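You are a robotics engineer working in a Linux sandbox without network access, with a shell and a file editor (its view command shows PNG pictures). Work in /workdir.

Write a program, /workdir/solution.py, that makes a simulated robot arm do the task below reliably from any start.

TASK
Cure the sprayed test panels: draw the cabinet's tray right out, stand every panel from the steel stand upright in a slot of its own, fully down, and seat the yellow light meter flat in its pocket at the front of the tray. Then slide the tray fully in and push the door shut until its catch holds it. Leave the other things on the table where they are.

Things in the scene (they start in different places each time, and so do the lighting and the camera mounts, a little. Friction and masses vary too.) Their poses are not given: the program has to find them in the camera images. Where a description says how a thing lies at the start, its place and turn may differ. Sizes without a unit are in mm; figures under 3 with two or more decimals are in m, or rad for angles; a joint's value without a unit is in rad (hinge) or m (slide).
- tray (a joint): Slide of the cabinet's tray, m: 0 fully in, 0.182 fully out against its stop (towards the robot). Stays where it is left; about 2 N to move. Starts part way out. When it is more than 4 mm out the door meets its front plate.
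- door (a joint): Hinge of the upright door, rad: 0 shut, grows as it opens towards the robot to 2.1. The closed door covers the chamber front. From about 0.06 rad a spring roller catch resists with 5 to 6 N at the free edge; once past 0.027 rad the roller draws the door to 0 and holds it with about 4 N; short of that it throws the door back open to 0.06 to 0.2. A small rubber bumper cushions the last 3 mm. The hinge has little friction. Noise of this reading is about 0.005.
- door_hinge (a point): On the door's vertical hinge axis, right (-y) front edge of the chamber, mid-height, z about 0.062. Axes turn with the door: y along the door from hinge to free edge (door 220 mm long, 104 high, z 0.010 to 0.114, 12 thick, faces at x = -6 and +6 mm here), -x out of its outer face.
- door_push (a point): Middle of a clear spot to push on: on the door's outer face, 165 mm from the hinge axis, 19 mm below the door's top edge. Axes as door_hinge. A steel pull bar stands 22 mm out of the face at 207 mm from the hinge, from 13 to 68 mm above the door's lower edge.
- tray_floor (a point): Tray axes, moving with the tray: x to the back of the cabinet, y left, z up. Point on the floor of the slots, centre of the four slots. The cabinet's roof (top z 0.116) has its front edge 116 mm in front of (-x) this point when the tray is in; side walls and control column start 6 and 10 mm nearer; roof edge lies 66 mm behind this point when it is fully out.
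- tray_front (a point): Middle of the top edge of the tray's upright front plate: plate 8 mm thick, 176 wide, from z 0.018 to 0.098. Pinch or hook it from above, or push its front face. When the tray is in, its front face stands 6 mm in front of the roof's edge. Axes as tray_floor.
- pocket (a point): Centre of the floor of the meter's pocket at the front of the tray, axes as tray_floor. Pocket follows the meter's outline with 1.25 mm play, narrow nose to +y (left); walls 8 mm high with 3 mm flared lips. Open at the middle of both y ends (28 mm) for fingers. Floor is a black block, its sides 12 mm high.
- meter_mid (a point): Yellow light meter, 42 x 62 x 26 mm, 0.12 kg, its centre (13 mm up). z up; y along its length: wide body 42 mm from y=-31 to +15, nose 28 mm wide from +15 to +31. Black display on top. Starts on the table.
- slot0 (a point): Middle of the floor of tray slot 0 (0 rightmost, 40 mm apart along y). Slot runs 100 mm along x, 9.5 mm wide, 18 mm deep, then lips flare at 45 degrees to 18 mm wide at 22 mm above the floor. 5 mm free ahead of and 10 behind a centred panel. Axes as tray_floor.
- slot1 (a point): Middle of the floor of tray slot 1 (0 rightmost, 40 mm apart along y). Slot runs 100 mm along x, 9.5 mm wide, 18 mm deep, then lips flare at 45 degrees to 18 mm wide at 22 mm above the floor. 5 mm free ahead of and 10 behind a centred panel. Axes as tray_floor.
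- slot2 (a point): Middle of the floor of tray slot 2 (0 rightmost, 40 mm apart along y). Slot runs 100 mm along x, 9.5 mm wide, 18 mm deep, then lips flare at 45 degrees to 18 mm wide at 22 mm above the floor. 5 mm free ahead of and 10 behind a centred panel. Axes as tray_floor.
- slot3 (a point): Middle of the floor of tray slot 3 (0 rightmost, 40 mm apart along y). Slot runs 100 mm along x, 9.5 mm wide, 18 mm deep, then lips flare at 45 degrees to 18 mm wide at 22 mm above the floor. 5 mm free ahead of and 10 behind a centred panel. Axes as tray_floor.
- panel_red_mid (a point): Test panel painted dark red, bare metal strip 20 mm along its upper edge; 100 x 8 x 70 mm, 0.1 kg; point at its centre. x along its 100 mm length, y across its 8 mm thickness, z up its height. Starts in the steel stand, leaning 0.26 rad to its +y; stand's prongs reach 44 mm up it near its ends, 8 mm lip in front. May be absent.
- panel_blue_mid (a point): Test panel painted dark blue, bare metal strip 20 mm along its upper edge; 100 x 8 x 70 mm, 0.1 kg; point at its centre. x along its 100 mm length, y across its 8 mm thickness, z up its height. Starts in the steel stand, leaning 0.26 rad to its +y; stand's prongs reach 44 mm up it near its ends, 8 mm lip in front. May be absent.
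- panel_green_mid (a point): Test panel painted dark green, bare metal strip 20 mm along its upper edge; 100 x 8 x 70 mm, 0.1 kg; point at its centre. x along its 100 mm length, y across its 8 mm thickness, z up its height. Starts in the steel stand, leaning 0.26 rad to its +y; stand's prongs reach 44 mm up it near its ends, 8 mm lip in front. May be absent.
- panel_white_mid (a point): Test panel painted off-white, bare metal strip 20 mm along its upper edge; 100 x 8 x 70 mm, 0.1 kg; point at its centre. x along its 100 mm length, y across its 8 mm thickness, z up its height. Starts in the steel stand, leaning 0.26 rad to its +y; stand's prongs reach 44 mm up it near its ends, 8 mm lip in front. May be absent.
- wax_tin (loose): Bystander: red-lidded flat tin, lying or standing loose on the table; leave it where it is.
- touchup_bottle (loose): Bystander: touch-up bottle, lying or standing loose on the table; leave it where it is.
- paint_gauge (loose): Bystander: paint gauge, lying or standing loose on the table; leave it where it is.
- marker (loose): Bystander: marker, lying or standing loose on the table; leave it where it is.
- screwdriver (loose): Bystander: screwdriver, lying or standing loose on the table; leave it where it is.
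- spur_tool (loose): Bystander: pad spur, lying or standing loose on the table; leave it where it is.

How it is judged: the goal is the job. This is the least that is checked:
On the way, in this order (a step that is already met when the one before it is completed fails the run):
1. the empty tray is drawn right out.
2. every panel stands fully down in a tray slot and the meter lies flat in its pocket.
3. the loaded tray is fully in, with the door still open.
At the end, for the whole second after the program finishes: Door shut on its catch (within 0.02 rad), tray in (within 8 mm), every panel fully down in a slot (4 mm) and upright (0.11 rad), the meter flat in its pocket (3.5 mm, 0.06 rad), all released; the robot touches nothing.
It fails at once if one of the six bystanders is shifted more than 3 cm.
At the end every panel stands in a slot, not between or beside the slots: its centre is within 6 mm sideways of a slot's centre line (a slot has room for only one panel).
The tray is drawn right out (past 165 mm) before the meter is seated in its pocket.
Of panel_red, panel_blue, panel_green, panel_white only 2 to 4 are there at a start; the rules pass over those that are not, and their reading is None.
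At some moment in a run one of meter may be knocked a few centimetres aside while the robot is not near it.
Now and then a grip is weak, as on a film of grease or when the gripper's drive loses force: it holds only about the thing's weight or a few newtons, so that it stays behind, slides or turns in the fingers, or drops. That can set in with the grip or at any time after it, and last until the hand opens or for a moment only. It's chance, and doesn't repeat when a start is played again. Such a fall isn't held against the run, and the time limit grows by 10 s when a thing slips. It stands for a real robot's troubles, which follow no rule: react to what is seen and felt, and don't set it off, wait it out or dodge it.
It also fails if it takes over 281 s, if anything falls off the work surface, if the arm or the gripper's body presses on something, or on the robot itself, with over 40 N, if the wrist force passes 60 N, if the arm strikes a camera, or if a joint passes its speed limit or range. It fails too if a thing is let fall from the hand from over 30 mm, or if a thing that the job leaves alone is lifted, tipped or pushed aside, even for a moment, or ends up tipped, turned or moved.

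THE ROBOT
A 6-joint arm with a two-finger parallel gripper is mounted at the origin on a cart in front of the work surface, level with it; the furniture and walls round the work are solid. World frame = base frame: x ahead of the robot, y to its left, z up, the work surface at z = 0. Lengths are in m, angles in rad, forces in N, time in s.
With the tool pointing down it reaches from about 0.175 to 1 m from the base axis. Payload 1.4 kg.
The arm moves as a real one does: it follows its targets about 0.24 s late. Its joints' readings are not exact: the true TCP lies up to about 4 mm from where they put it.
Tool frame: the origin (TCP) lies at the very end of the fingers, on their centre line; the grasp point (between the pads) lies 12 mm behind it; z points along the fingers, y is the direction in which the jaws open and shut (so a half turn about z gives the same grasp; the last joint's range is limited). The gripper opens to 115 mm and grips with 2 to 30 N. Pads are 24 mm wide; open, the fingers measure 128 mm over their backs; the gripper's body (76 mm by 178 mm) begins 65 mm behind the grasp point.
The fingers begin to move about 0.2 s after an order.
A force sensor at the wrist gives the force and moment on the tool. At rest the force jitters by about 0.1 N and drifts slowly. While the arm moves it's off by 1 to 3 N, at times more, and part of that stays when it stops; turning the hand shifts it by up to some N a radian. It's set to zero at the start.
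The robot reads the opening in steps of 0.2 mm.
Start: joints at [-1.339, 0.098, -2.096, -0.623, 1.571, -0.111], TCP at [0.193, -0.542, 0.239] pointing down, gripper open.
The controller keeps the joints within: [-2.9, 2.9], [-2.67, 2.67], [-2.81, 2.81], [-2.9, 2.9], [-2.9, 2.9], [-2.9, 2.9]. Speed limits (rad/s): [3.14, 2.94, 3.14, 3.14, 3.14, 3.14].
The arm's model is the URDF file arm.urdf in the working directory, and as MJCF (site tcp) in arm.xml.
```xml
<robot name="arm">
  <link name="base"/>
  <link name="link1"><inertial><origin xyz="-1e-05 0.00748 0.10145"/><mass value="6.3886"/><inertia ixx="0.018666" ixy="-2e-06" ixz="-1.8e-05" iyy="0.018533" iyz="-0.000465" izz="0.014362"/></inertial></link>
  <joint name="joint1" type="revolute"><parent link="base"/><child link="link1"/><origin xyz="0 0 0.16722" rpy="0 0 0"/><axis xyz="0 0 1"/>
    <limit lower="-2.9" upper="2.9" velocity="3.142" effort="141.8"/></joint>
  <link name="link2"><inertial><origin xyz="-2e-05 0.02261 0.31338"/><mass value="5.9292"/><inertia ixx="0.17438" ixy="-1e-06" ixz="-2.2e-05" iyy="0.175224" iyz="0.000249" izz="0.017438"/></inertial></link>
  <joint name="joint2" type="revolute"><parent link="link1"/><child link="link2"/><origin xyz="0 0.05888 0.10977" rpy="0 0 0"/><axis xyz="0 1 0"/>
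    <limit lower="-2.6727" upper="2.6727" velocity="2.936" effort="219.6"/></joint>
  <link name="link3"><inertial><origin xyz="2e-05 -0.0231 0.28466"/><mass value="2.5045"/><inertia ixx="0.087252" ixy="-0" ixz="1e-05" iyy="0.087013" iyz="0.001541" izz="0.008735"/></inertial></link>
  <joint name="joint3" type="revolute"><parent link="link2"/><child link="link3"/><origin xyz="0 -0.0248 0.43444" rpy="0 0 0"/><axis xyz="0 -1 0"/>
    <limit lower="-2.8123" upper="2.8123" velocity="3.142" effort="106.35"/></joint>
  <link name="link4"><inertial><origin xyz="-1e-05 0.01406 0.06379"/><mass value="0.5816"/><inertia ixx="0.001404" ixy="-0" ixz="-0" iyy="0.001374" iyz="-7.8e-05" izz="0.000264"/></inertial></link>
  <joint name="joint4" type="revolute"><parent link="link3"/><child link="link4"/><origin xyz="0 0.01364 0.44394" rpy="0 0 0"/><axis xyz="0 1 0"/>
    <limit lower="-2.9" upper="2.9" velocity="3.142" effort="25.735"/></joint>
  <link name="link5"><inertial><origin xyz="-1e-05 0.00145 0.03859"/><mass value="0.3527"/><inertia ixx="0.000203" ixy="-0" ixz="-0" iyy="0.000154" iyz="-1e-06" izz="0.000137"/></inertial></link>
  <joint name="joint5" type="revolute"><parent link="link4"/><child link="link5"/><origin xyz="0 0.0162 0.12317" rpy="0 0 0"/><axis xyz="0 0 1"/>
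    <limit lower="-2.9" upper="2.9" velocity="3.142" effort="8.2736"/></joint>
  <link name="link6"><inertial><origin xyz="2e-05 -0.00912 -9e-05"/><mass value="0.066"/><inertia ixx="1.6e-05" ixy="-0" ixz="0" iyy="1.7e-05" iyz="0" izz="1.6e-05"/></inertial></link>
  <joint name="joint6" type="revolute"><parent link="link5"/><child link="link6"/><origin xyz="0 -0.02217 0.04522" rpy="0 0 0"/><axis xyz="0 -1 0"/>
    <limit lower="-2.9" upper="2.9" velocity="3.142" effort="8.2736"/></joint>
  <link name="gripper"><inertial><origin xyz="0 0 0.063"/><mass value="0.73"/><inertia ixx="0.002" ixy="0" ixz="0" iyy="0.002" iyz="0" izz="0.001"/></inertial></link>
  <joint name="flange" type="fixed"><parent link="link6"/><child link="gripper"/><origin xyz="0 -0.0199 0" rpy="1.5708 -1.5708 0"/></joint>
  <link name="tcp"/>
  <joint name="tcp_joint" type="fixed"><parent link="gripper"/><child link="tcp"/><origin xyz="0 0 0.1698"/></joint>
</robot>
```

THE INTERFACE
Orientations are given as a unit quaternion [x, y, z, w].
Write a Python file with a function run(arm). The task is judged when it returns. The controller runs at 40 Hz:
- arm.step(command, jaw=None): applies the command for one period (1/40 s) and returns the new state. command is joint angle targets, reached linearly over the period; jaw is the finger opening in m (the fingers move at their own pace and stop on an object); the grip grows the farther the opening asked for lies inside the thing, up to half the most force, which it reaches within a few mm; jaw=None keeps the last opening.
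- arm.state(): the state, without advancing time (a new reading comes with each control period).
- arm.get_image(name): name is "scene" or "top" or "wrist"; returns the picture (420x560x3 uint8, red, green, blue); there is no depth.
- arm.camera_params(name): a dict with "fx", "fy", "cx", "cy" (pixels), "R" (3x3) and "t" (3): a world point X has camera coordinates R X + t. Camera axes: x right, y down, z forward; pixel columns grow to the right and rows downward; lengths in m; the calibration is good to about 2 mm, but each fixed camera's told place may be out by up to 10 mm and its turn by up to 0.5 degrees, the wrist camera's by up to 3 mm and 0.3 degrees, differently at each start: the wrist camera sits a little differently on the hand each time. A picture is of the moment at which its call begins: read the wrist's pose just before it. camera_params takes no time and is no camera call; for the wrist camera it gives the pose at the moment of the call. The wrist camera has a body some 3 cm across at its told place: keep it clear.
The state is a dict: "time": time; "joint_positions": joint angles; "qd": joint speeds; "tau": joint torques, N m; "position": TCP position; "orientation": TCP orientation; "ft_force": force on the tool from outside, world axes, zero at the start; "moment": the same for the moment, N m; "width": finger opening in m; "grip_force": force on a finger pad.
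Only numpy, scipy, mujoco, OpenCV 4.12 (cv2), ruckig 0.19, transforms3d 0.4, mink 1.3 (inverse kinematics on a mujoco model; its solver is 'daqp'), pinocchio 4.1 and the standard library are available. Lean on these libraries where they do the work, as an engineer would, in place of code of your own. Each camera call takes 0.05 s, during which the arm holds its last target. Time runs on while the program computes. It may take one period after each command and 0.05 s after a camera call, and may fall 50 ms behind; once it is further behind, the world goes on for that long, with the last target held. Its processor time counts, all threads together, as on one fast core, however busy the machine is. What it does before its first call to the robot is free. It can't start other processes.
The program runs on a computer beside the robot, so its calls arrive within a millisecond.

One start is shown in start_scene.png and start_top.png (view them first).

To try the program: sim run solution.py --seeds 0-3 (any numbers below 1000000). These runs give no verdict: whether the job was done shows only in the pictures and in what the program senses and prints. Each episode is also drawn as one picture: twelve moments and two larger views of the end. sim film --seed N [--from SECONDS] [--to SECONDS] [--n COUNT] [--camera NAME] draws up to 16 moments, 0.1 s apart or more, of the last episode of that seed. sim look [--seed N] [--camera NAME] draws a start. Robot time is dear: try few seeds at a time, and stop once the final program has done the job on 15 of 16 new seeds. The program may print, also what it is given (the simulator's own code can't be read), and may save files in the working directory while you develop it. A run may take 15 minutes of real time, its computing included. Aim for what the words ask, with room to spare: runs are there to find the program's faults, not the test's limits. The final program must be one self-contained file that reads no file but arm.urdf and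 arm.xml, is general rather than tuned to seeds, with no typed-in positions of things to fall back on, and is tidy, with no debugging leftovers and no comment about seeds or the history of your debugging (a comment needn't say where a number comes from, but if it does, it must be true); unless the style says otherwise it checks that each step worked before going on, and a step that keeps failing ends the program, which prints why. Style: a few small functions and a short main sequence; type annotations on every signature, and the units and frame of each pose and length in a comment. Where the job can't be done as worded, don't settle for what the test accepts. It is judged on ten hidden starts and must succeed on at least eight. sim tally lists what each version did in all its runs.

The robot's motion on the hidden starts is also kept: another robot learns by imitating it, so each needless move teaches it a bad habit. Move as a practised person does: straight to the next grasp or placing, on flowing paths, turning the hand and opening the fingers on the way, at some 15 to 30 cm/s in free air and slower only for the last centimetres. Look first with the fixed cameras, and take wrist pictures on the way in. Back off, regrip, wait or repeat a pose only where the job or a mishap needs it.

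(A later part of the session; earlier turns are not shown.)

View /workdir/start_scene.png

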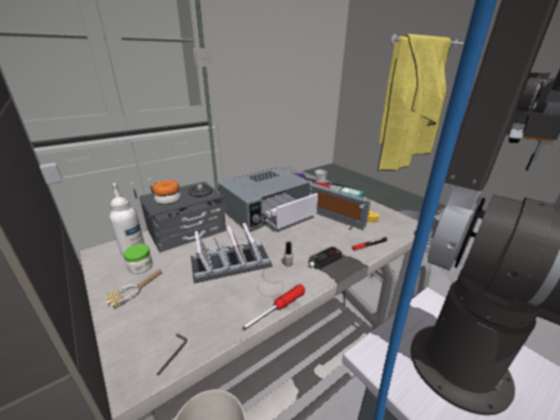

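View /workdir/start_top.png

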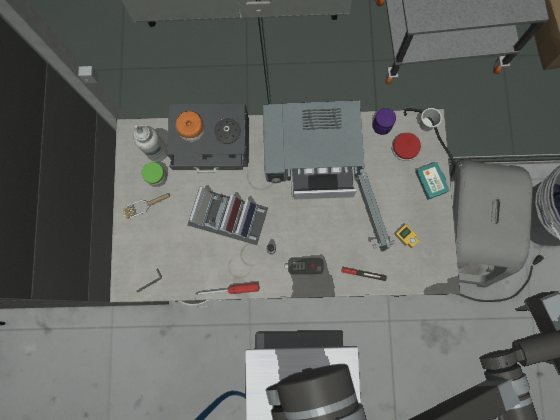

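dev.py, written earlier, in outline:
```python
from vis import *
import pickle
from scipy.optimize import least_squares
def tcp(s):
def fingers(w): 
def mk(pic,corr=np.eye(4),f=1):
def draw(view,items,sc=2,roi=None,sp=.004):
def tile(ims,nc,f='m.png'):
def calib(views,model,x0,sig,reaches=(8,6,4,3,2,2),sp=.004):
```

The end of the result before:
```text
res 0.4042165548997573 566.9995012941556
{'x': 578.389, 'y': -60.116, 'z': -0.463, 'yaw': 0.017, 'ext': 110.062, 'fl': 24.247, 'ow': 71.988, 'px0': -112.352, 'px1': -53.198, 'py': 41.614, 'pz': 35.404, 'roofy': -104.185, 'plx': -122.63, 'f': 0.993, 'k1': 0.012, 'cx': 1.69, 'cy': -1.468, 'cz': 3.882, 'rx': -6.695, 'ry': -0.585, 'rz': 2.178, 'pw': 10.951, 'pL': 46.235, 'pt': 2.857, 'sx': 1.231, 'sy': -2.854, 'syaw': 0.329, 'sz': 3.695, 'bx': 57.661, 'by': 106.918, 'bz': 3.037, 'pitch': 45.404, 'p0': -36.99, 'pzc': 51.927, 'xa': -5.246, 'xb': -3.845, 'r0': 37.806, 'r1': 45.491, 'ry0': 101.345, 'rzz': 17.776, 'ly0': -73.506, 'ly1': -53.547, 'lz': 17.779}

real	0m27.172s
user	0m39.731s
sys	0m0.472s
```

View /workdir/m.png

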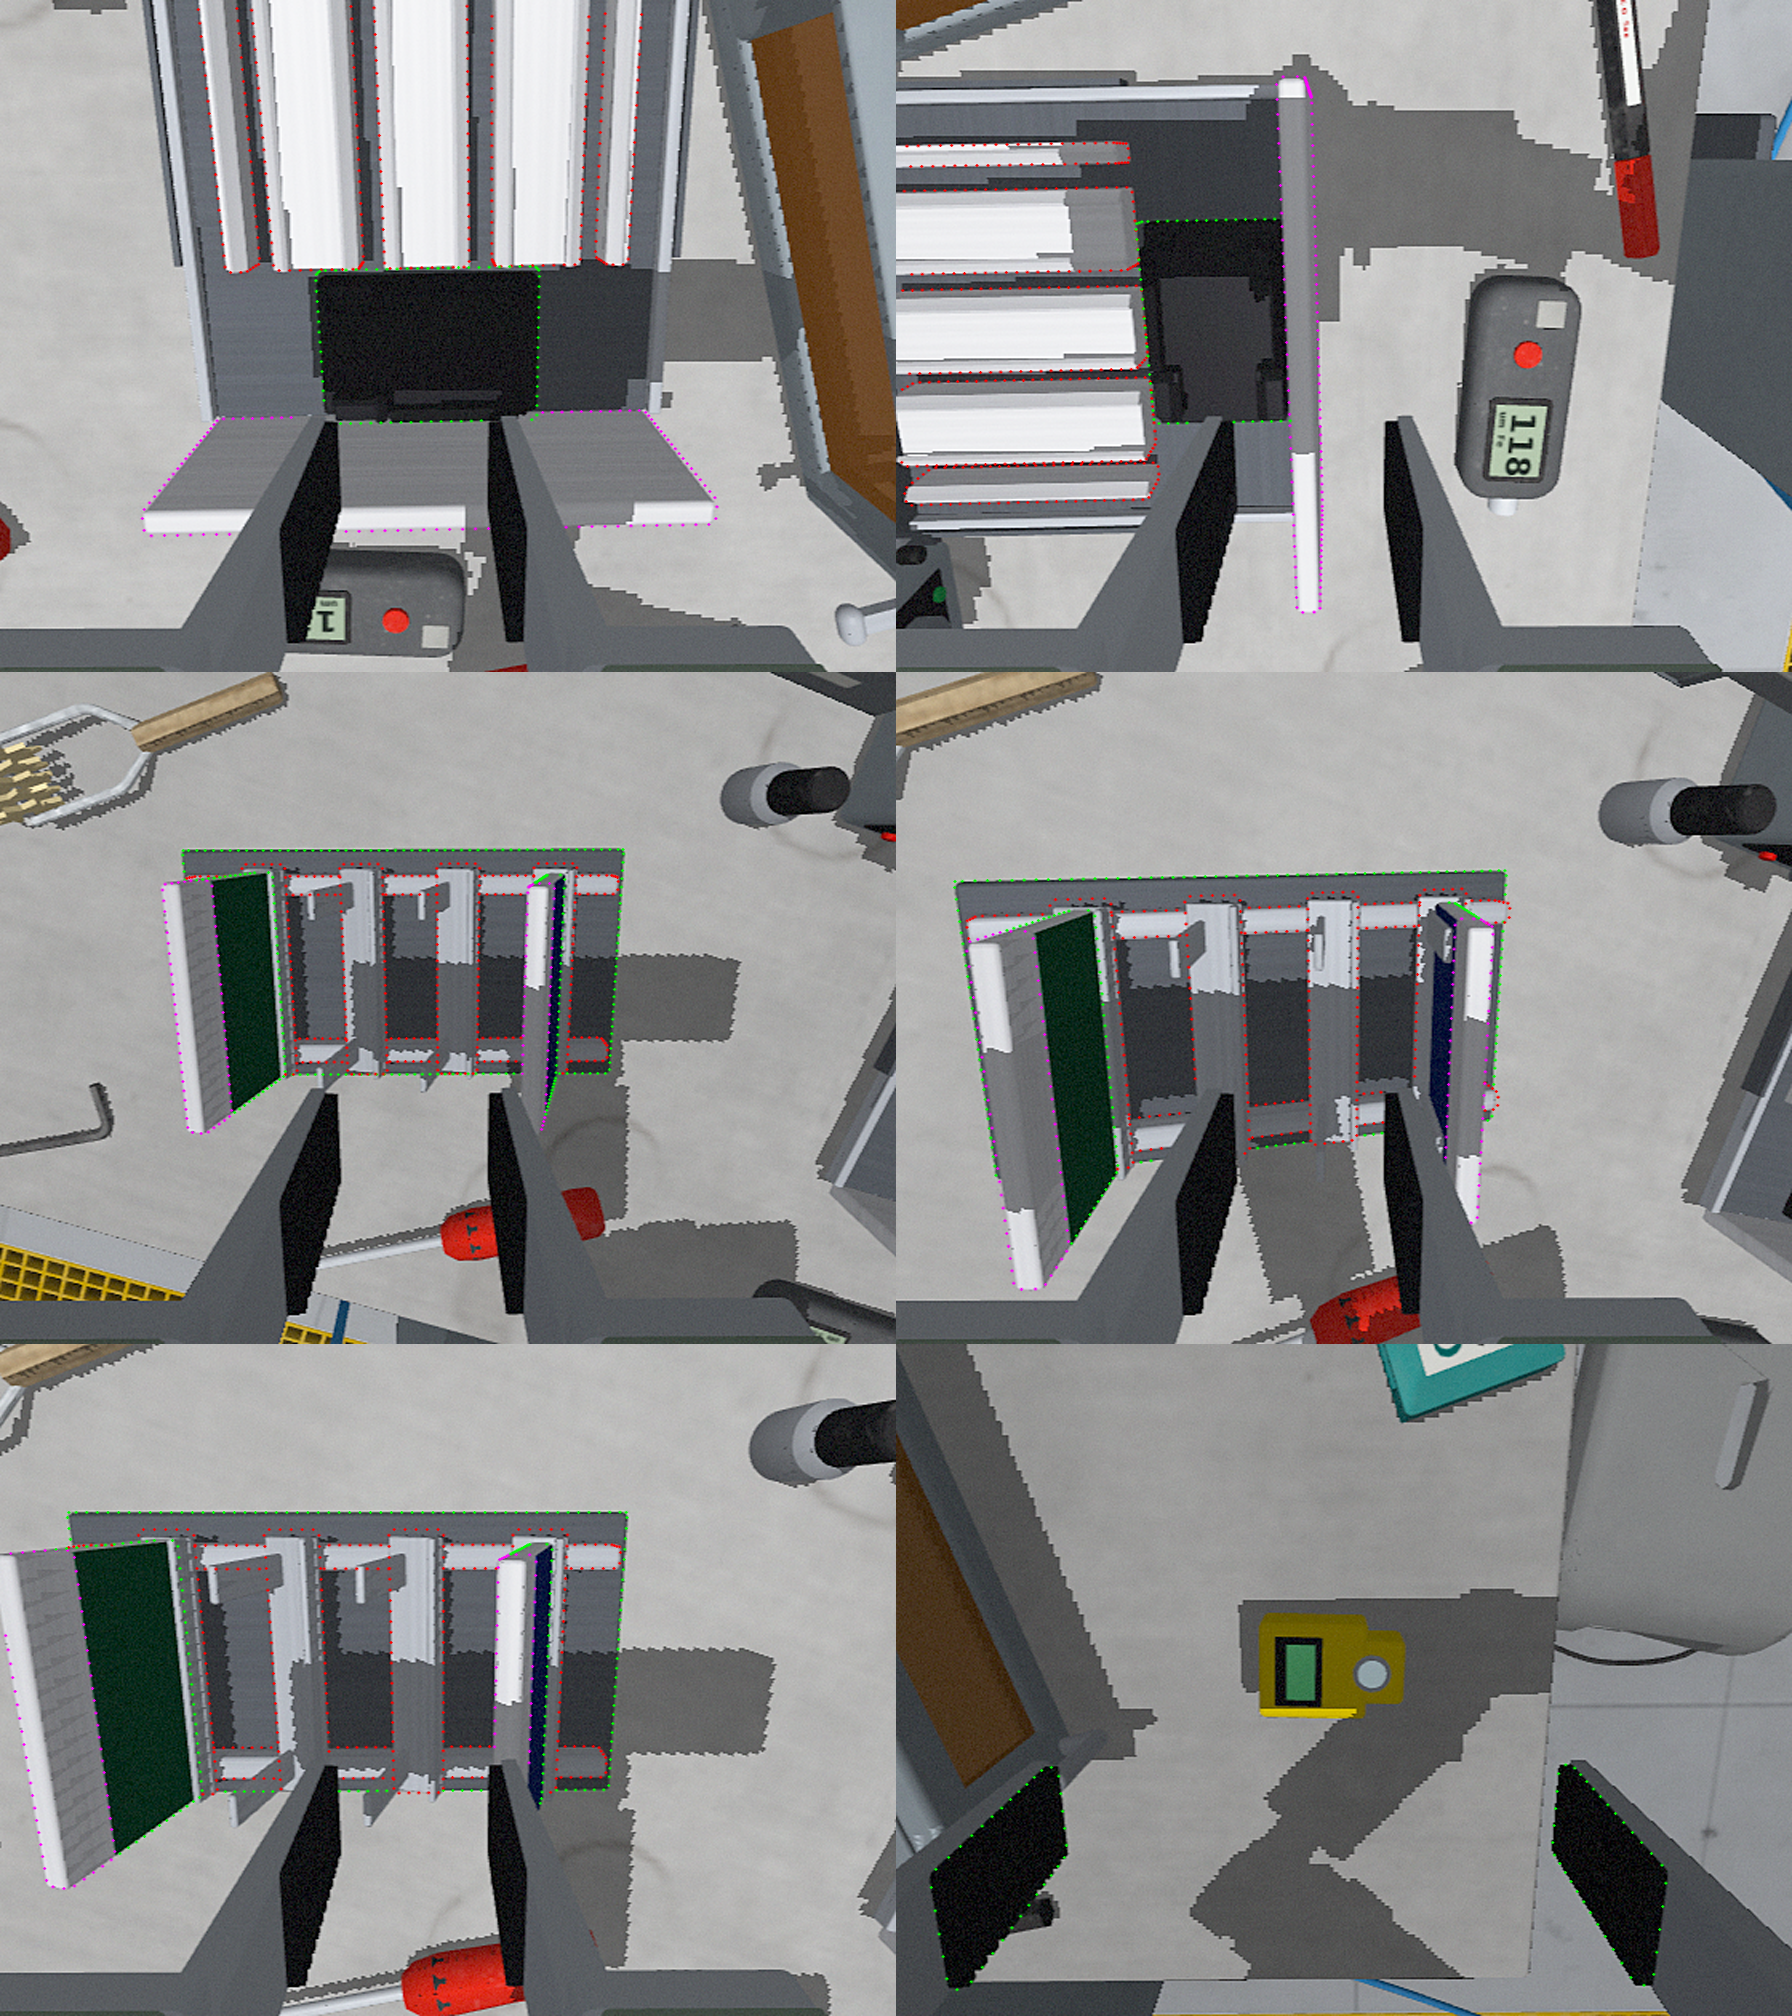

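```bash
cd /workdir; cat > g4.py <<'E'
from dev import *
pics,_=pickle.load(open('d/e1.pkl','rb'))
def padcal(pic):
    v=mk(pic);H=tcp(pic[3]);v.screens=[];w=pic[3]['width']*500
    B=[box((-11,11),(s*w,s*(w+2.9)),(-46.3,0),-1) for s in(-1,1)]
    P,sc=fit(v,B,H,[.003]*3+[.002]*3,.002,(12,8,5,3,2,2))
    return np.linalg.inv(P)@H,sc
if __name__=='__main__':
  for i in range(24):
    c,sc=padcal(pickle.load(open(f'd/s{i}.pkl','rb'))[0][2]);print(i,apply(c,[.069,.007,-.15])*1e3-[69,7,-150],Rotation.from_matrix(c[:3,:3]).as_rotvec()*1e3,round(sc,2))
  corr=padcal(pics[2])[0]
  def run(names,V,model,**k):
    f=lambda x,k:model(type('G',(),dict(zip(names,x))),k)
    x=calib(V,f,[a for a,b in names.values()],[b for a,b in names.values()],**k);print({n:round(float(a),3) for n,a in zip(names,x)});return [draw(v,[f(x,k)],1.1) for k,v in enumerate(V)]
  def stand(g,k):
    B=[box((-g.bx,g.bx),(-g.by,g.by),(0,g.bz),-1)]
    B+=[box((s*g.r0,s*g.r1),(-g.ry0,g.ry0),(g.bz,g.rzz),1) for s in(-1,1)]
    B+=[box((-g.lx,g.lx),(g.ly0+i*g.pitch,g.ly1+i*g.pitch),(g.lz-4,g.lz),1) for i in range(4)]
    for i,xx in((0,g.xa),(3,g.xb)):
        B+=placed([box((-50,50),(-4,4),(15,35),0),box((-50,50),(-4,4),(-35,15),0)],frame(xx/1e3,(g.p0+i*g.pitch)/1e3,g.pzc/1e3,0,-g.lean))
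    return B,frame(.5,.25,0,.33)@frame(.0064+g.sx/1e3,.0315+g.sy/1e3,0,g.syaw-.33)
  I=run(dict(sx=(0,10),sy=(-2,10),syaw=(.33,.05),bx=(58,3),by=(107,3),bz=(6,2),pitch=(45.4,2),p0=(-63,5),pzc=(55,4),xa=(-2,5),xb=(-2,5),r0=(38,3),r1=(46,3),ry0=(102,3),rzz=(16,3),ly0=(-81,3),ly1=(-61.5,3),lz=(20,3),lx=(49,2),lean=(.26,.02)),[mk(pics[k],corr) for k in(18,21,22)],stand)
  V=[mk(pics[k],corr) for k in(3,4,5)]
  for v in V:
    c=cv2.GaussianBlur(v.rgb.astype(np.float32),(0,0),.8);v.shade=(np.minimum(c[...,0],c[...,1])-c[...,2])/(c[...,1]+20)
  def meter(g,k): return [box((-21,21),(-31,15),(0,g.h),1),box((-14,14),(15,31),(0,g.nh),1)],frame(g.x/1e3+(k==2)*g.dx/1e3,g.y/1e3+(k==2)*g.dy/1e3,g.z/1e3,g.yaw+(k==2)*g.dyaw)
  I+=run(dict(x=(468,10),y=(-356,10),z=(0,3),yaw=(3.14,.1),h=(26,2),nh=(26,4),dx=(0,10),dy=(0,10),dyaw=(0,.1)),V,meter,reaches=(14,10,6,4,3,2,2),sp=.002)
  def door(g,k): return placed([box((-6,6),(g.y0,220),(10,114),0)],frame(g.hx/1e3,g.hy/1e3,0,g.a))+[box((66,256),(g.ry,162),(110,116))],frame(.5784,-.0595,0,.017)
  I+=run(dict(hx=(53,4),hy=(-103,4),a=(1.88,.05),y0=(4,3),ry=(-106,3)),[mk(pics[k],corr) for k in(13,16,6)],door)
  tile(I,3)
E
time python g4.py
```

View /workdir/m.png

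```text
0 [ 1.734  -0.7892  3.5089] [-0.7585 -0.0122  0.7832] 0.85
1 [1.2483 2.1883 3.1183] [-0.4425 -0.0489  0.4998] 0.83
2 [ 2.2929 -0.1709  2.1436] [ 0.2479 -0.1122 -0.4136] 0.81
3 [-0.0475  0.0987  3.8735] [-0.498   0.0087  0.3782] 0.86
4 [-0.5341  0.1377  0.3789] [-0.4149 -0.0262  0.6545] 0.83
5 [-2.0883 -0.4915  1.3841] [ 0.0689 -0.0009 -0.4565] 0.84
6 [ 0.1782 -0.7479  4.8119] [-0.5109  0.014   0.4875] 0.85
7 [0.1699 0.9798 3.3323] [-0.388   0.0452  0.6231] 0.84
8 [0.7578 1.3134 3.1985] [ 0.4213 -0.0514 -0.6965] 0.84
9 [ 0.0979 -0.9975  3.3455] [-0.1239 -0.1476  0.0882] 0.79
10 [1.8115 2.05   1.1518] [-0.588  -0.0558  0.667 ] 0.87
11 [ 2.4431 -0.6245  1.5252] [ 0.2893 -0.0614 -0.2706] 0.84
12 [-0.8661  0.4449  4.5008] [-0.2858 -0.0287 -0.0451] 0.85
13 [ 0.2083 -1.2604  3.8529] [ 0.1092 -0.1132 -0.2434] 0.85
14 [ 1.3833 -0.5081  3.1062] [-0.3106 -0.0616  0.1749] 0.79
15 [-0.4499  2.8994  4.4944] [-0.2736  0.0796  0.0519] 0.8
16 [1.6186 0.7346 4.141 ] [ 0.0116 -0.0635 -0.178 ] 0.8
17 [-1.6659  0.7776  4.4901] [ 0.5162 -0.0417 -0.8365] 0.84
18 [ 1.8019 -0.1803  4.5783] [ 0.0733 -0.0279 -0.4199] 0.85
19 [0.7859 1.8196 2.5881] [ 0.1795 -0.1218 -0.5157] 0.83
20 [-0.0517  0.0298  3.7728] [-0.5132  0.0258  0.6486] 0.84
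21 [-0.9021  0.129   3.352 ] [ 0.1543 -0.05   -0.1035] 0.85
22 [ 1.1661 -0.2222  1.6655] [-0.4092 -0.0797  0.5571] 0.84
23 [ 0.7772 -0.0281  4.9531] [ 0.2269  0.0346 -0.3669] 0.86
res 0.38599250549402814 126.59613578107515
{'sx': 1.094, 'sy': -1.762, 'syaw': 0.331, 'bx': 57.39, 'by': 106.664, 'bz': 6.182, 'pitch': 44.952, 'p0': -62.767, 'pzc': 56.724, 'xa': -3.321, 'xb': -0.837, 'r0': 37.601, 'r1': 45.498, 'ry0': 101.3, 'rzz': 20.198, 'ly0': -80.829, 'ly1': -61.461, 'lz': 24.859, 'lx': 49.094, 'lean': 0.253}
res 0.35620371643880555 34.49625798486667
{'x': 467.848, 'y': -354.124, 'z': -2.952, 'yaw': 3.124, 'h': 24.001, 'nh': 25.175, 'dx': 0.842, 'dy': -0.233, 'dyaw': -0.001}
res 0.7547355845513721 71.21779251381815
{'hx': 54.516, 'hy': -105.208, 'a': 1.864, 'y0': 7.369, 'ry': -110.556}

real	0m5.855s
user	0m14.679s
sys	0m0.293s
```

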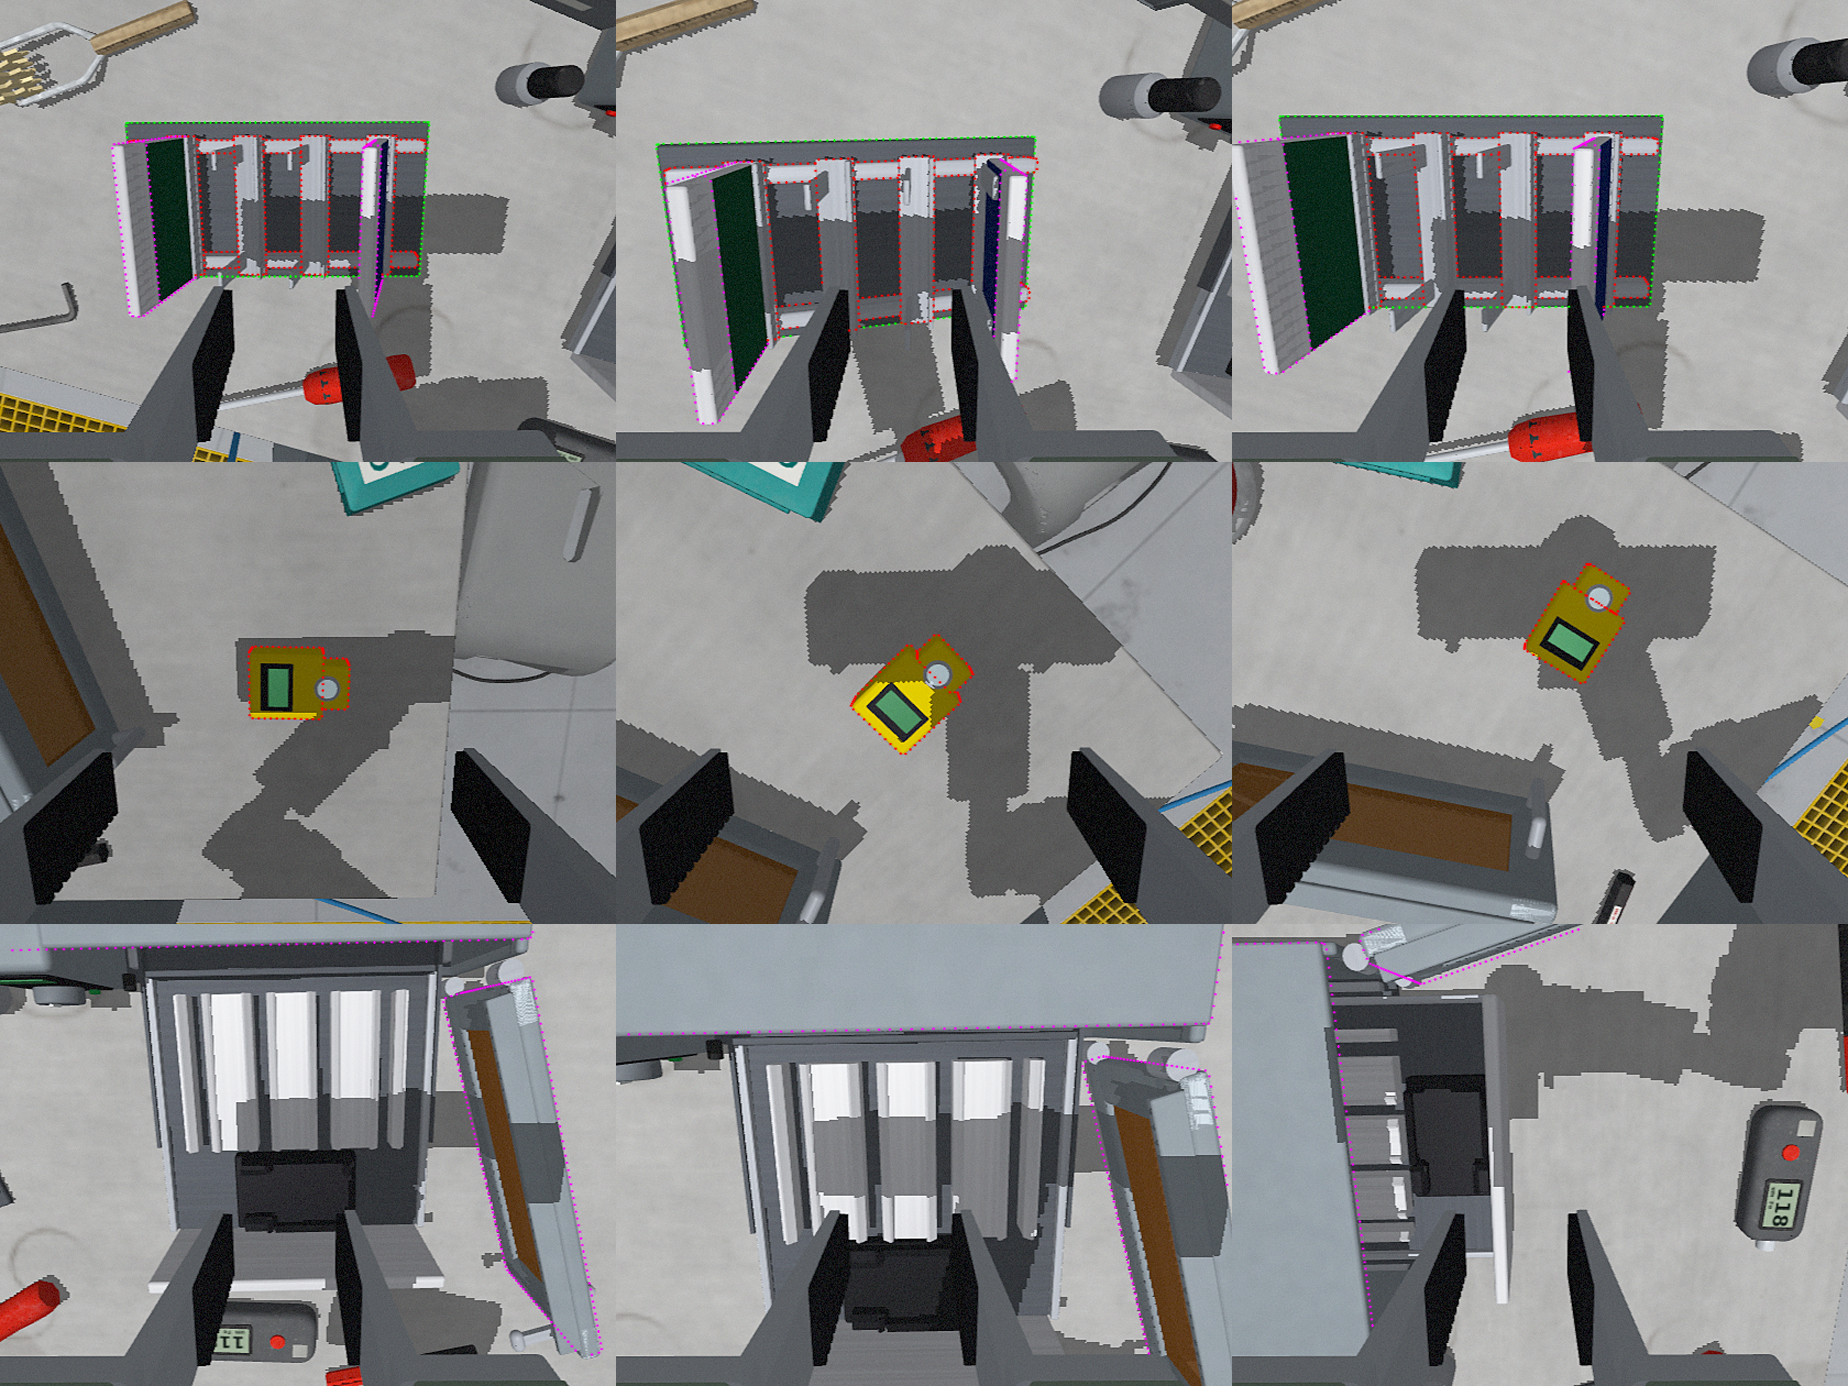

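```bash
cd /workdir; cat > mod.py <<'E'


# ---------------------------------------------------------------- the things
# All their frames have z up. Cabinet and tray share x to the back and y to the left; their origin lies on
# the table under the middle of the slots, for the cabinet with the tray right out.

TRAVEL = 0.182                      # m, of the tray
SLOT_FLOOR, SLOT_PITCH = 0.024, 0.04  # m, tray frame
POCKET = frame(-0.083, 0, 0.036)    # middle of the pocket's floor, tray frame
PLATE_X, PLATE_TOP = -0.118, 0.098  # m, middle and top of the front plate, tray frame
ROOF_TOP = 0.116                    # m
HINGE = frame(0.054, -0.104)        # the shut door, cabinet frame
LEAN = 0.26                         # rad, of a panel in the stand

ROOF = [box((66, 256), (-109, 108), (110, 116)), box((56, 256), (108, 162), (110, 116))]
VENTS = [box((180, 240), (-58, 55), (116, 117), -1)]
PLATE = [box((-122, -114), (-88, 88), (22, 98))]
BLOCK = [box((-112.5, -53.5), (-41.5, 41.5), (24, 36), -1)]
RACK = ([box((-50, 50), (y - 15.25, y + 15.25), (24, 42), 1) for y in (-40, 0, 40)]
        + [box((-50, 50), (side * 64.75, side * 72), (24, 44), 1) for side in (-1, 1)])
TRAY = PLATE + BLOCK + RACK
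DOOR = [box((-6, 6), (6, 220), (10, 114))]  # origin on the table under the hinge
BASE = [box((-57.5, 57.5), (-107, 107), (0, 6), -1)]  # of the stand; origin on the table under its middle
STAND = (BASE + [box((side * 37.5, side * 45.5), (-101, 101), (6, 20), 1) for side in (-1, 1)]
         + [box((-49, 49), (45 * i - 81, 45 * i - 61.5), (21, 25), 1) for i in range(4)])
BAYS = [frame(0, 0.045 * i - 0.0628, 0.0567, roll=-LEAN) for i in range(4)]  # panel centres, stand frame
PANEL = [box((-50, 50), (-4, 4), (15, 35)), box((-50, 50), (-4, 4), (-35, 15))]  # strip, paint; origin central
METER = [box((-21, 21), (-31, 15), (0, 26), 1), box((-14, 14), (15, 31), (0, 26), 1)]  # origin under its centre
E
cat > t1.py <<'E'
from dev import *
import time
exec(open('mod.py').read())
LEVEL=(.01,.01,0,0,0,.05)
def yellow(v):
    c=cv2.GaussianBlur(v.rgb.astype(np.float32),(0,0),.8);w=View(v.rgb,v.lens,v.pose,v.screens);w.shade=(np.minimum(c[...,0],c[...,1])-c[...,2])/(c[...,1]+20);return w
I=[]
for i in range(24):
    v=mk(pickle.load(open(f'd/s{i}.pkl','rb'))[0][0]);t=[time.process_time()]
    cab,s1=search(v,ROOF+VENTS,frame(.5,0),(.2,.4),np.arange(-.3,.31,.04),.004,.012);cab,_=fit(v,ROOF,cab,LEVEL,.008,(3,2,1.5));t+=[time.process_time()]
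    v.screens=placed(ROOF,cab)
    tray,s2=search(v,PLATE+BLOCK,cab@frame(.1),(.075,0),[0],.002)
    door,s3=search(v,DOOR,cab@HINGE@frame(yaw=1.8),(0,0),np.arange(-.4,.35,.015),.002);t+=[time.process_time()]
    st,s4=search(v,BASE,frame(.55,0),(.25,.5),np.arange(-.72,.73,.08),.005,.012);st,s4b=fit(v,BASE,st,LEVEL,.006,(3,2,1.5));t+=[time.process_time()]
    y=yellow(v);n,lab,stats,cen=cv2.connectedComponentsWithStats(cv2.morphologyEx((y.shade>.35).astype(np.uint8),cv2.MORPH_CLOSE,np.ones((5,5))))
    P=v.on_plane(cen,.02);cand=[]
    for k in range(1,n):
        if stats[k,4]>60: cand.append(search(y,METER,frame(*P[k,:2]),(.012,.012),np.arange(0,6.28,.2),.002,.005))
    cand.sort(key=lambda c:-c[1]);m,s5=cand[0];m,_=fit(y,METER,m,(.005,.005,0,0,0,.2),.004,(2,1.5,1.5));t+=[time.process_time()]
    rel=np.linalg.inv(door)@m
    print(i,'cab',cab[:2,3].round(3),round(yaw_of(cab),2),'ext %.3f door %.2f'%(TRAVEL-(np.linalg.inv(cab)@tray)[0,3],yaw_of(door)-yaw_of(cab)),'st',st[:2,3].round(3),round(yaw_of(st),2),'m',m[:2,3].round(3),round(yaw_of(m),2),'rel',rel[:2,3].round(3),round(yaw_of(rel),2),np.round([s1,s2,s3,s4,s4b,s5]+[c[1] for c in cand[1:]],2),np.diff(t).round(2))
    v.screens=[]
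    I.append(draw(v,[(ROOF+VENTS,cab),(PLATE+BLOCK,tray),(DOOR,door),(BASE,st),(METER,m)],1.4,(110,85,460,300),.008))
tile(I,4)
E
python t1.py
```

View /workdir/m.png

```text
0 cab [ 0.582 -0.059] 0.0 ext 0.076 door 1.91 st [0.503 0.277] 0.32 m [ 0.468 -0.355] -0.3 rel [-0.125  0.223] -2.21 [0.5  0.5  0.38 0.69 0.73 0.41 0.25] [0.12 0.1  0.06 0.1 ]
1 cab [ 0.587 -0.077] 0.04 ext 0.064 door 1.88 st [0.501 0.318] 0.03 m [ 0.364 -0.379] 0.41 rel [-0.093  0.331] -1.51 [0.49 0.52 0.51 0.69 0.6  0.47 0.25] [0.12 0.1  0.07 0.09]
2 cab [ 0.589 -0.058] -0.05 ext 0.060 door 1.84 st [0.521 0.262] 0.33 m [ 0.433 -0.332] 0.37 rel [-0.119  0.237] -1.42 [0.51 0.51 0.47 0.71 0.73 0.48 0.26] [0.09 0.06 0.05 0.07]
3 cab [ 0.59  -0.097] -0.0 ext 0.058 door 1.91 st [0.48  0.237] 0.22 m [ 0.496 -0.383] 0.21 rel [-0.122  0.199] -1.7 [0.51 0.49 0.43 0.68 0.71 0.48 0.26] [0.09 0.07 0.06 0.08]
4 cab [ 0.567 -0.069] 0.03 ext 0.056 door 2.00 st [0.511 0.245] -0.43 m [ 0.499 -0.332] 0.8 rel [-0.089  0.183] -1.23 [0.52 0.56 0.44 0.7  0.63 0.46 0.27] [0.09 0.06 0.06 0.08]
5 cab [ 0.578 -0.096] -0.02 ext 0.052 door 1.73 st [0.563 0.251] 0.08 m [ 0.352 -0.348] -1.46 rel [-0.106  0.297] 3.11 [0.56 0.57 0.51 0.76 0.74 0.34 0.27] [0.09 0.08 0.06 0.08]
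6 cab [ 0.595 -0.052] -0.01 ext 0.062 door 1.79 st [0.45  0.268] 0.22 m [ 0.394 -0.371] -0.89 rel [-0.157  0.293] -2.67 [0.49 0.43 0.34 0.67 0.7  0.42 0.26] [0.09 0.08 0.06 0.08]
7 cab [ 0.586 -0.075] -0.05 ext 0.078 door 1.96 st [0.518 0.197] 0.14 m [ 0.563 -0.277] 0.56 rel [-0.067  0.098] -1.34 [0.54 0.58 0.44 0.7  0.72 0.48 0.26] [0.11 0.09 0.06 0.1 ]
8 cab [ 0.593 -0.06 ] -0.01 ext 0.064 door 1.76 st [0.499 0.275] -0.01 m [ 0.412 -0.342] -0.47 rel [-0.133  0.262] -2.22 [0.51 0.59 0.53 0.75 0.76 0.38 0.28] [0.11 0.08 0.06 0.1 ]
9 cab [ 0.604 -0.07 ] 0.05 ext 0.080 door 1.72 st [0.518 0.265] 0.1 m [ 0.465 -0.324] -2.15 rel [-0.113  0.223] 2.37 [0.52 0.52 0.5  0.72 0.7  0.34 0.27] [0.11 0.1  0.07 0.11]
10 cab [ 0.578 -0.073] 0.02 ext 0.078 door 1.85 st [0.499 0.232] -0.32 m [ 0.498 -0.392] -0.48 rel [-0.166  0.193] -2.35 [0.49 0.53 0.44 0.59 0.59 0.48 0.23] [0.11 0.11 0.07 0.11]
11 cab [ 0.565 -0.083] -0.05 ext 0.056 door 2.00 st [0.427 0.166] 0.01 m [ 0.455 -0.369] 0.35 rel [-0.108  0.214] -1.6 [0.48 0.53 0.43 0.72 0.76 0.48 0.25] [0.11 0.07 0.05 0.08]
12 cab [ 0.585 -0.064] 0.05 ext 0.060 door 1.99 st [0.484 0.221] -0.01 m [ 0.466 -0.349] 0.96 rel [-0.084  0.243] -1.08 [0.5  0.56 0.42 0.67 0.55 0.38 0.26] [0.1  0.08 0.07 0.12]
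13 cab [ 0.592 -0.093] 0.02 ext 0.054 door 1.85 st [0.488 0.165] -0.23 m [ 0.387 -0.376] -1.58 rel [-0.096  0.302] 2.84 [0.52 0.5  0.38 0.61 0.68 0.33 0.24] [0.12 0.1  0.05 0.07]
14 cab [ 0.593 -0.06 ] 0.03 ext 0.074 door 1.87 st [0.464 0.294] 0.04 m [ 0.489 -0.384] -1.28 rel [-0.157  0.225] 3.1 [0.51 0.57 0.41 0.65 0.66 0.34 0.26] [0.09 0.1  0.07 0.1 ]
15 cab [ 0.578 -0.069] 0.03 ext 0.062 door 1.87 st [0.456 0.211] 0.23 m [ 0.452 -0.351] -1.08 rel [-0.113  0.229] -2.97 [0.53 0.51 0.45 0.66 0.7  0.3  0.25] [0.13 0.08 0.06 0.1 ]
16 cab [ 0.579 -0.085] 0.05 ext 0.078 door 1.73 st [0.519 0.206] -0.13 m [ 0.397 -0.33 ] -2.73 rel [-0.09   0.266] 1.77 [0.54 0.61 0.47 0.71 0.75 0.37 0.27] [0.1  0.1  0.07 0.11]
17 cab [ 0.574 -0.084] -0.0 ext 0.070 door 1.91 st [0.464 0.296] 0.14 m [ 0.548 -0.298] -2.11 rel [-0.077  0.111] 2.26 [0.49 0.48 0.39 0.62 0.67 0.33 0.24] [0.11 0.07 0.06 0.08]
18 cab [ 0.592 -0.052] -0.03 ext 0.072 door 1.91 st [0.526 0.204] -0.26 m [ 0.564 -0.272] 0.21 rel [-0.085  0.111] -1.67 [0.51 0.62 0.56 0.73 0.73 0.38 0.26] [0.1  0.07 0.05 0.07]
19 cab [ 0.584 -0.076] 0.04 ext 0.068 door 1.82 st [0.482 0.332] 0.07 m [ 0.464 -0.386] 0.63 rel [-0.149  0.229] -1.23 [0.49 0.56 0.47 0.7  0.71 0.45 0.25] [0.09 0.11 0.07 0.07]
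20 cab [ 0.586 -0.081] -0.05 ext 0.082 door 1.94 st [0.45  0.223] -0.17 m [ 0.49  -0.347] -1.54 rel [-0.106  0.188] 2.85 [0.48 0.51 0.31 0.67 0.61 0.3  0.25] [0.08 0.07 0.05 0.07]
21 cab [ 0.59  -0.057] -0.01 ext 0.056 door 2.02 st [0.458 0.252] 0.33 m [ 0.403 -0.338] 1.06 rel [-0.06   0.292] -0.94 [0.53 0.51 0.46 0.66 0.59 0.3  0.24] [0.1  0.07 0.06 0.08]
22 cab [ 0.589 -0.089] 0.04 ext 0.078 door 1.73 st [0.409 0.237] 0.32 m [ 0.589 -0.312] -0.93 rel [-0.107  0.081] -2.71 [0.5  0.6  0.47 0.73 0.76 0.39 0.27] [0.1  0.12 0.08 0.12]
23 cab [ 0.579 -0.065] -0.05 ext 0.058 door 1.94 st [0.473 0.183] -0.24 m [ 0.411 -0.332] -1.07 rel [-0.083  0.256] -2.97 [0.44 0.48 0.35 0.72 0.73 0.34 0.24] [0.14 0.12 0.08 0.13]
```

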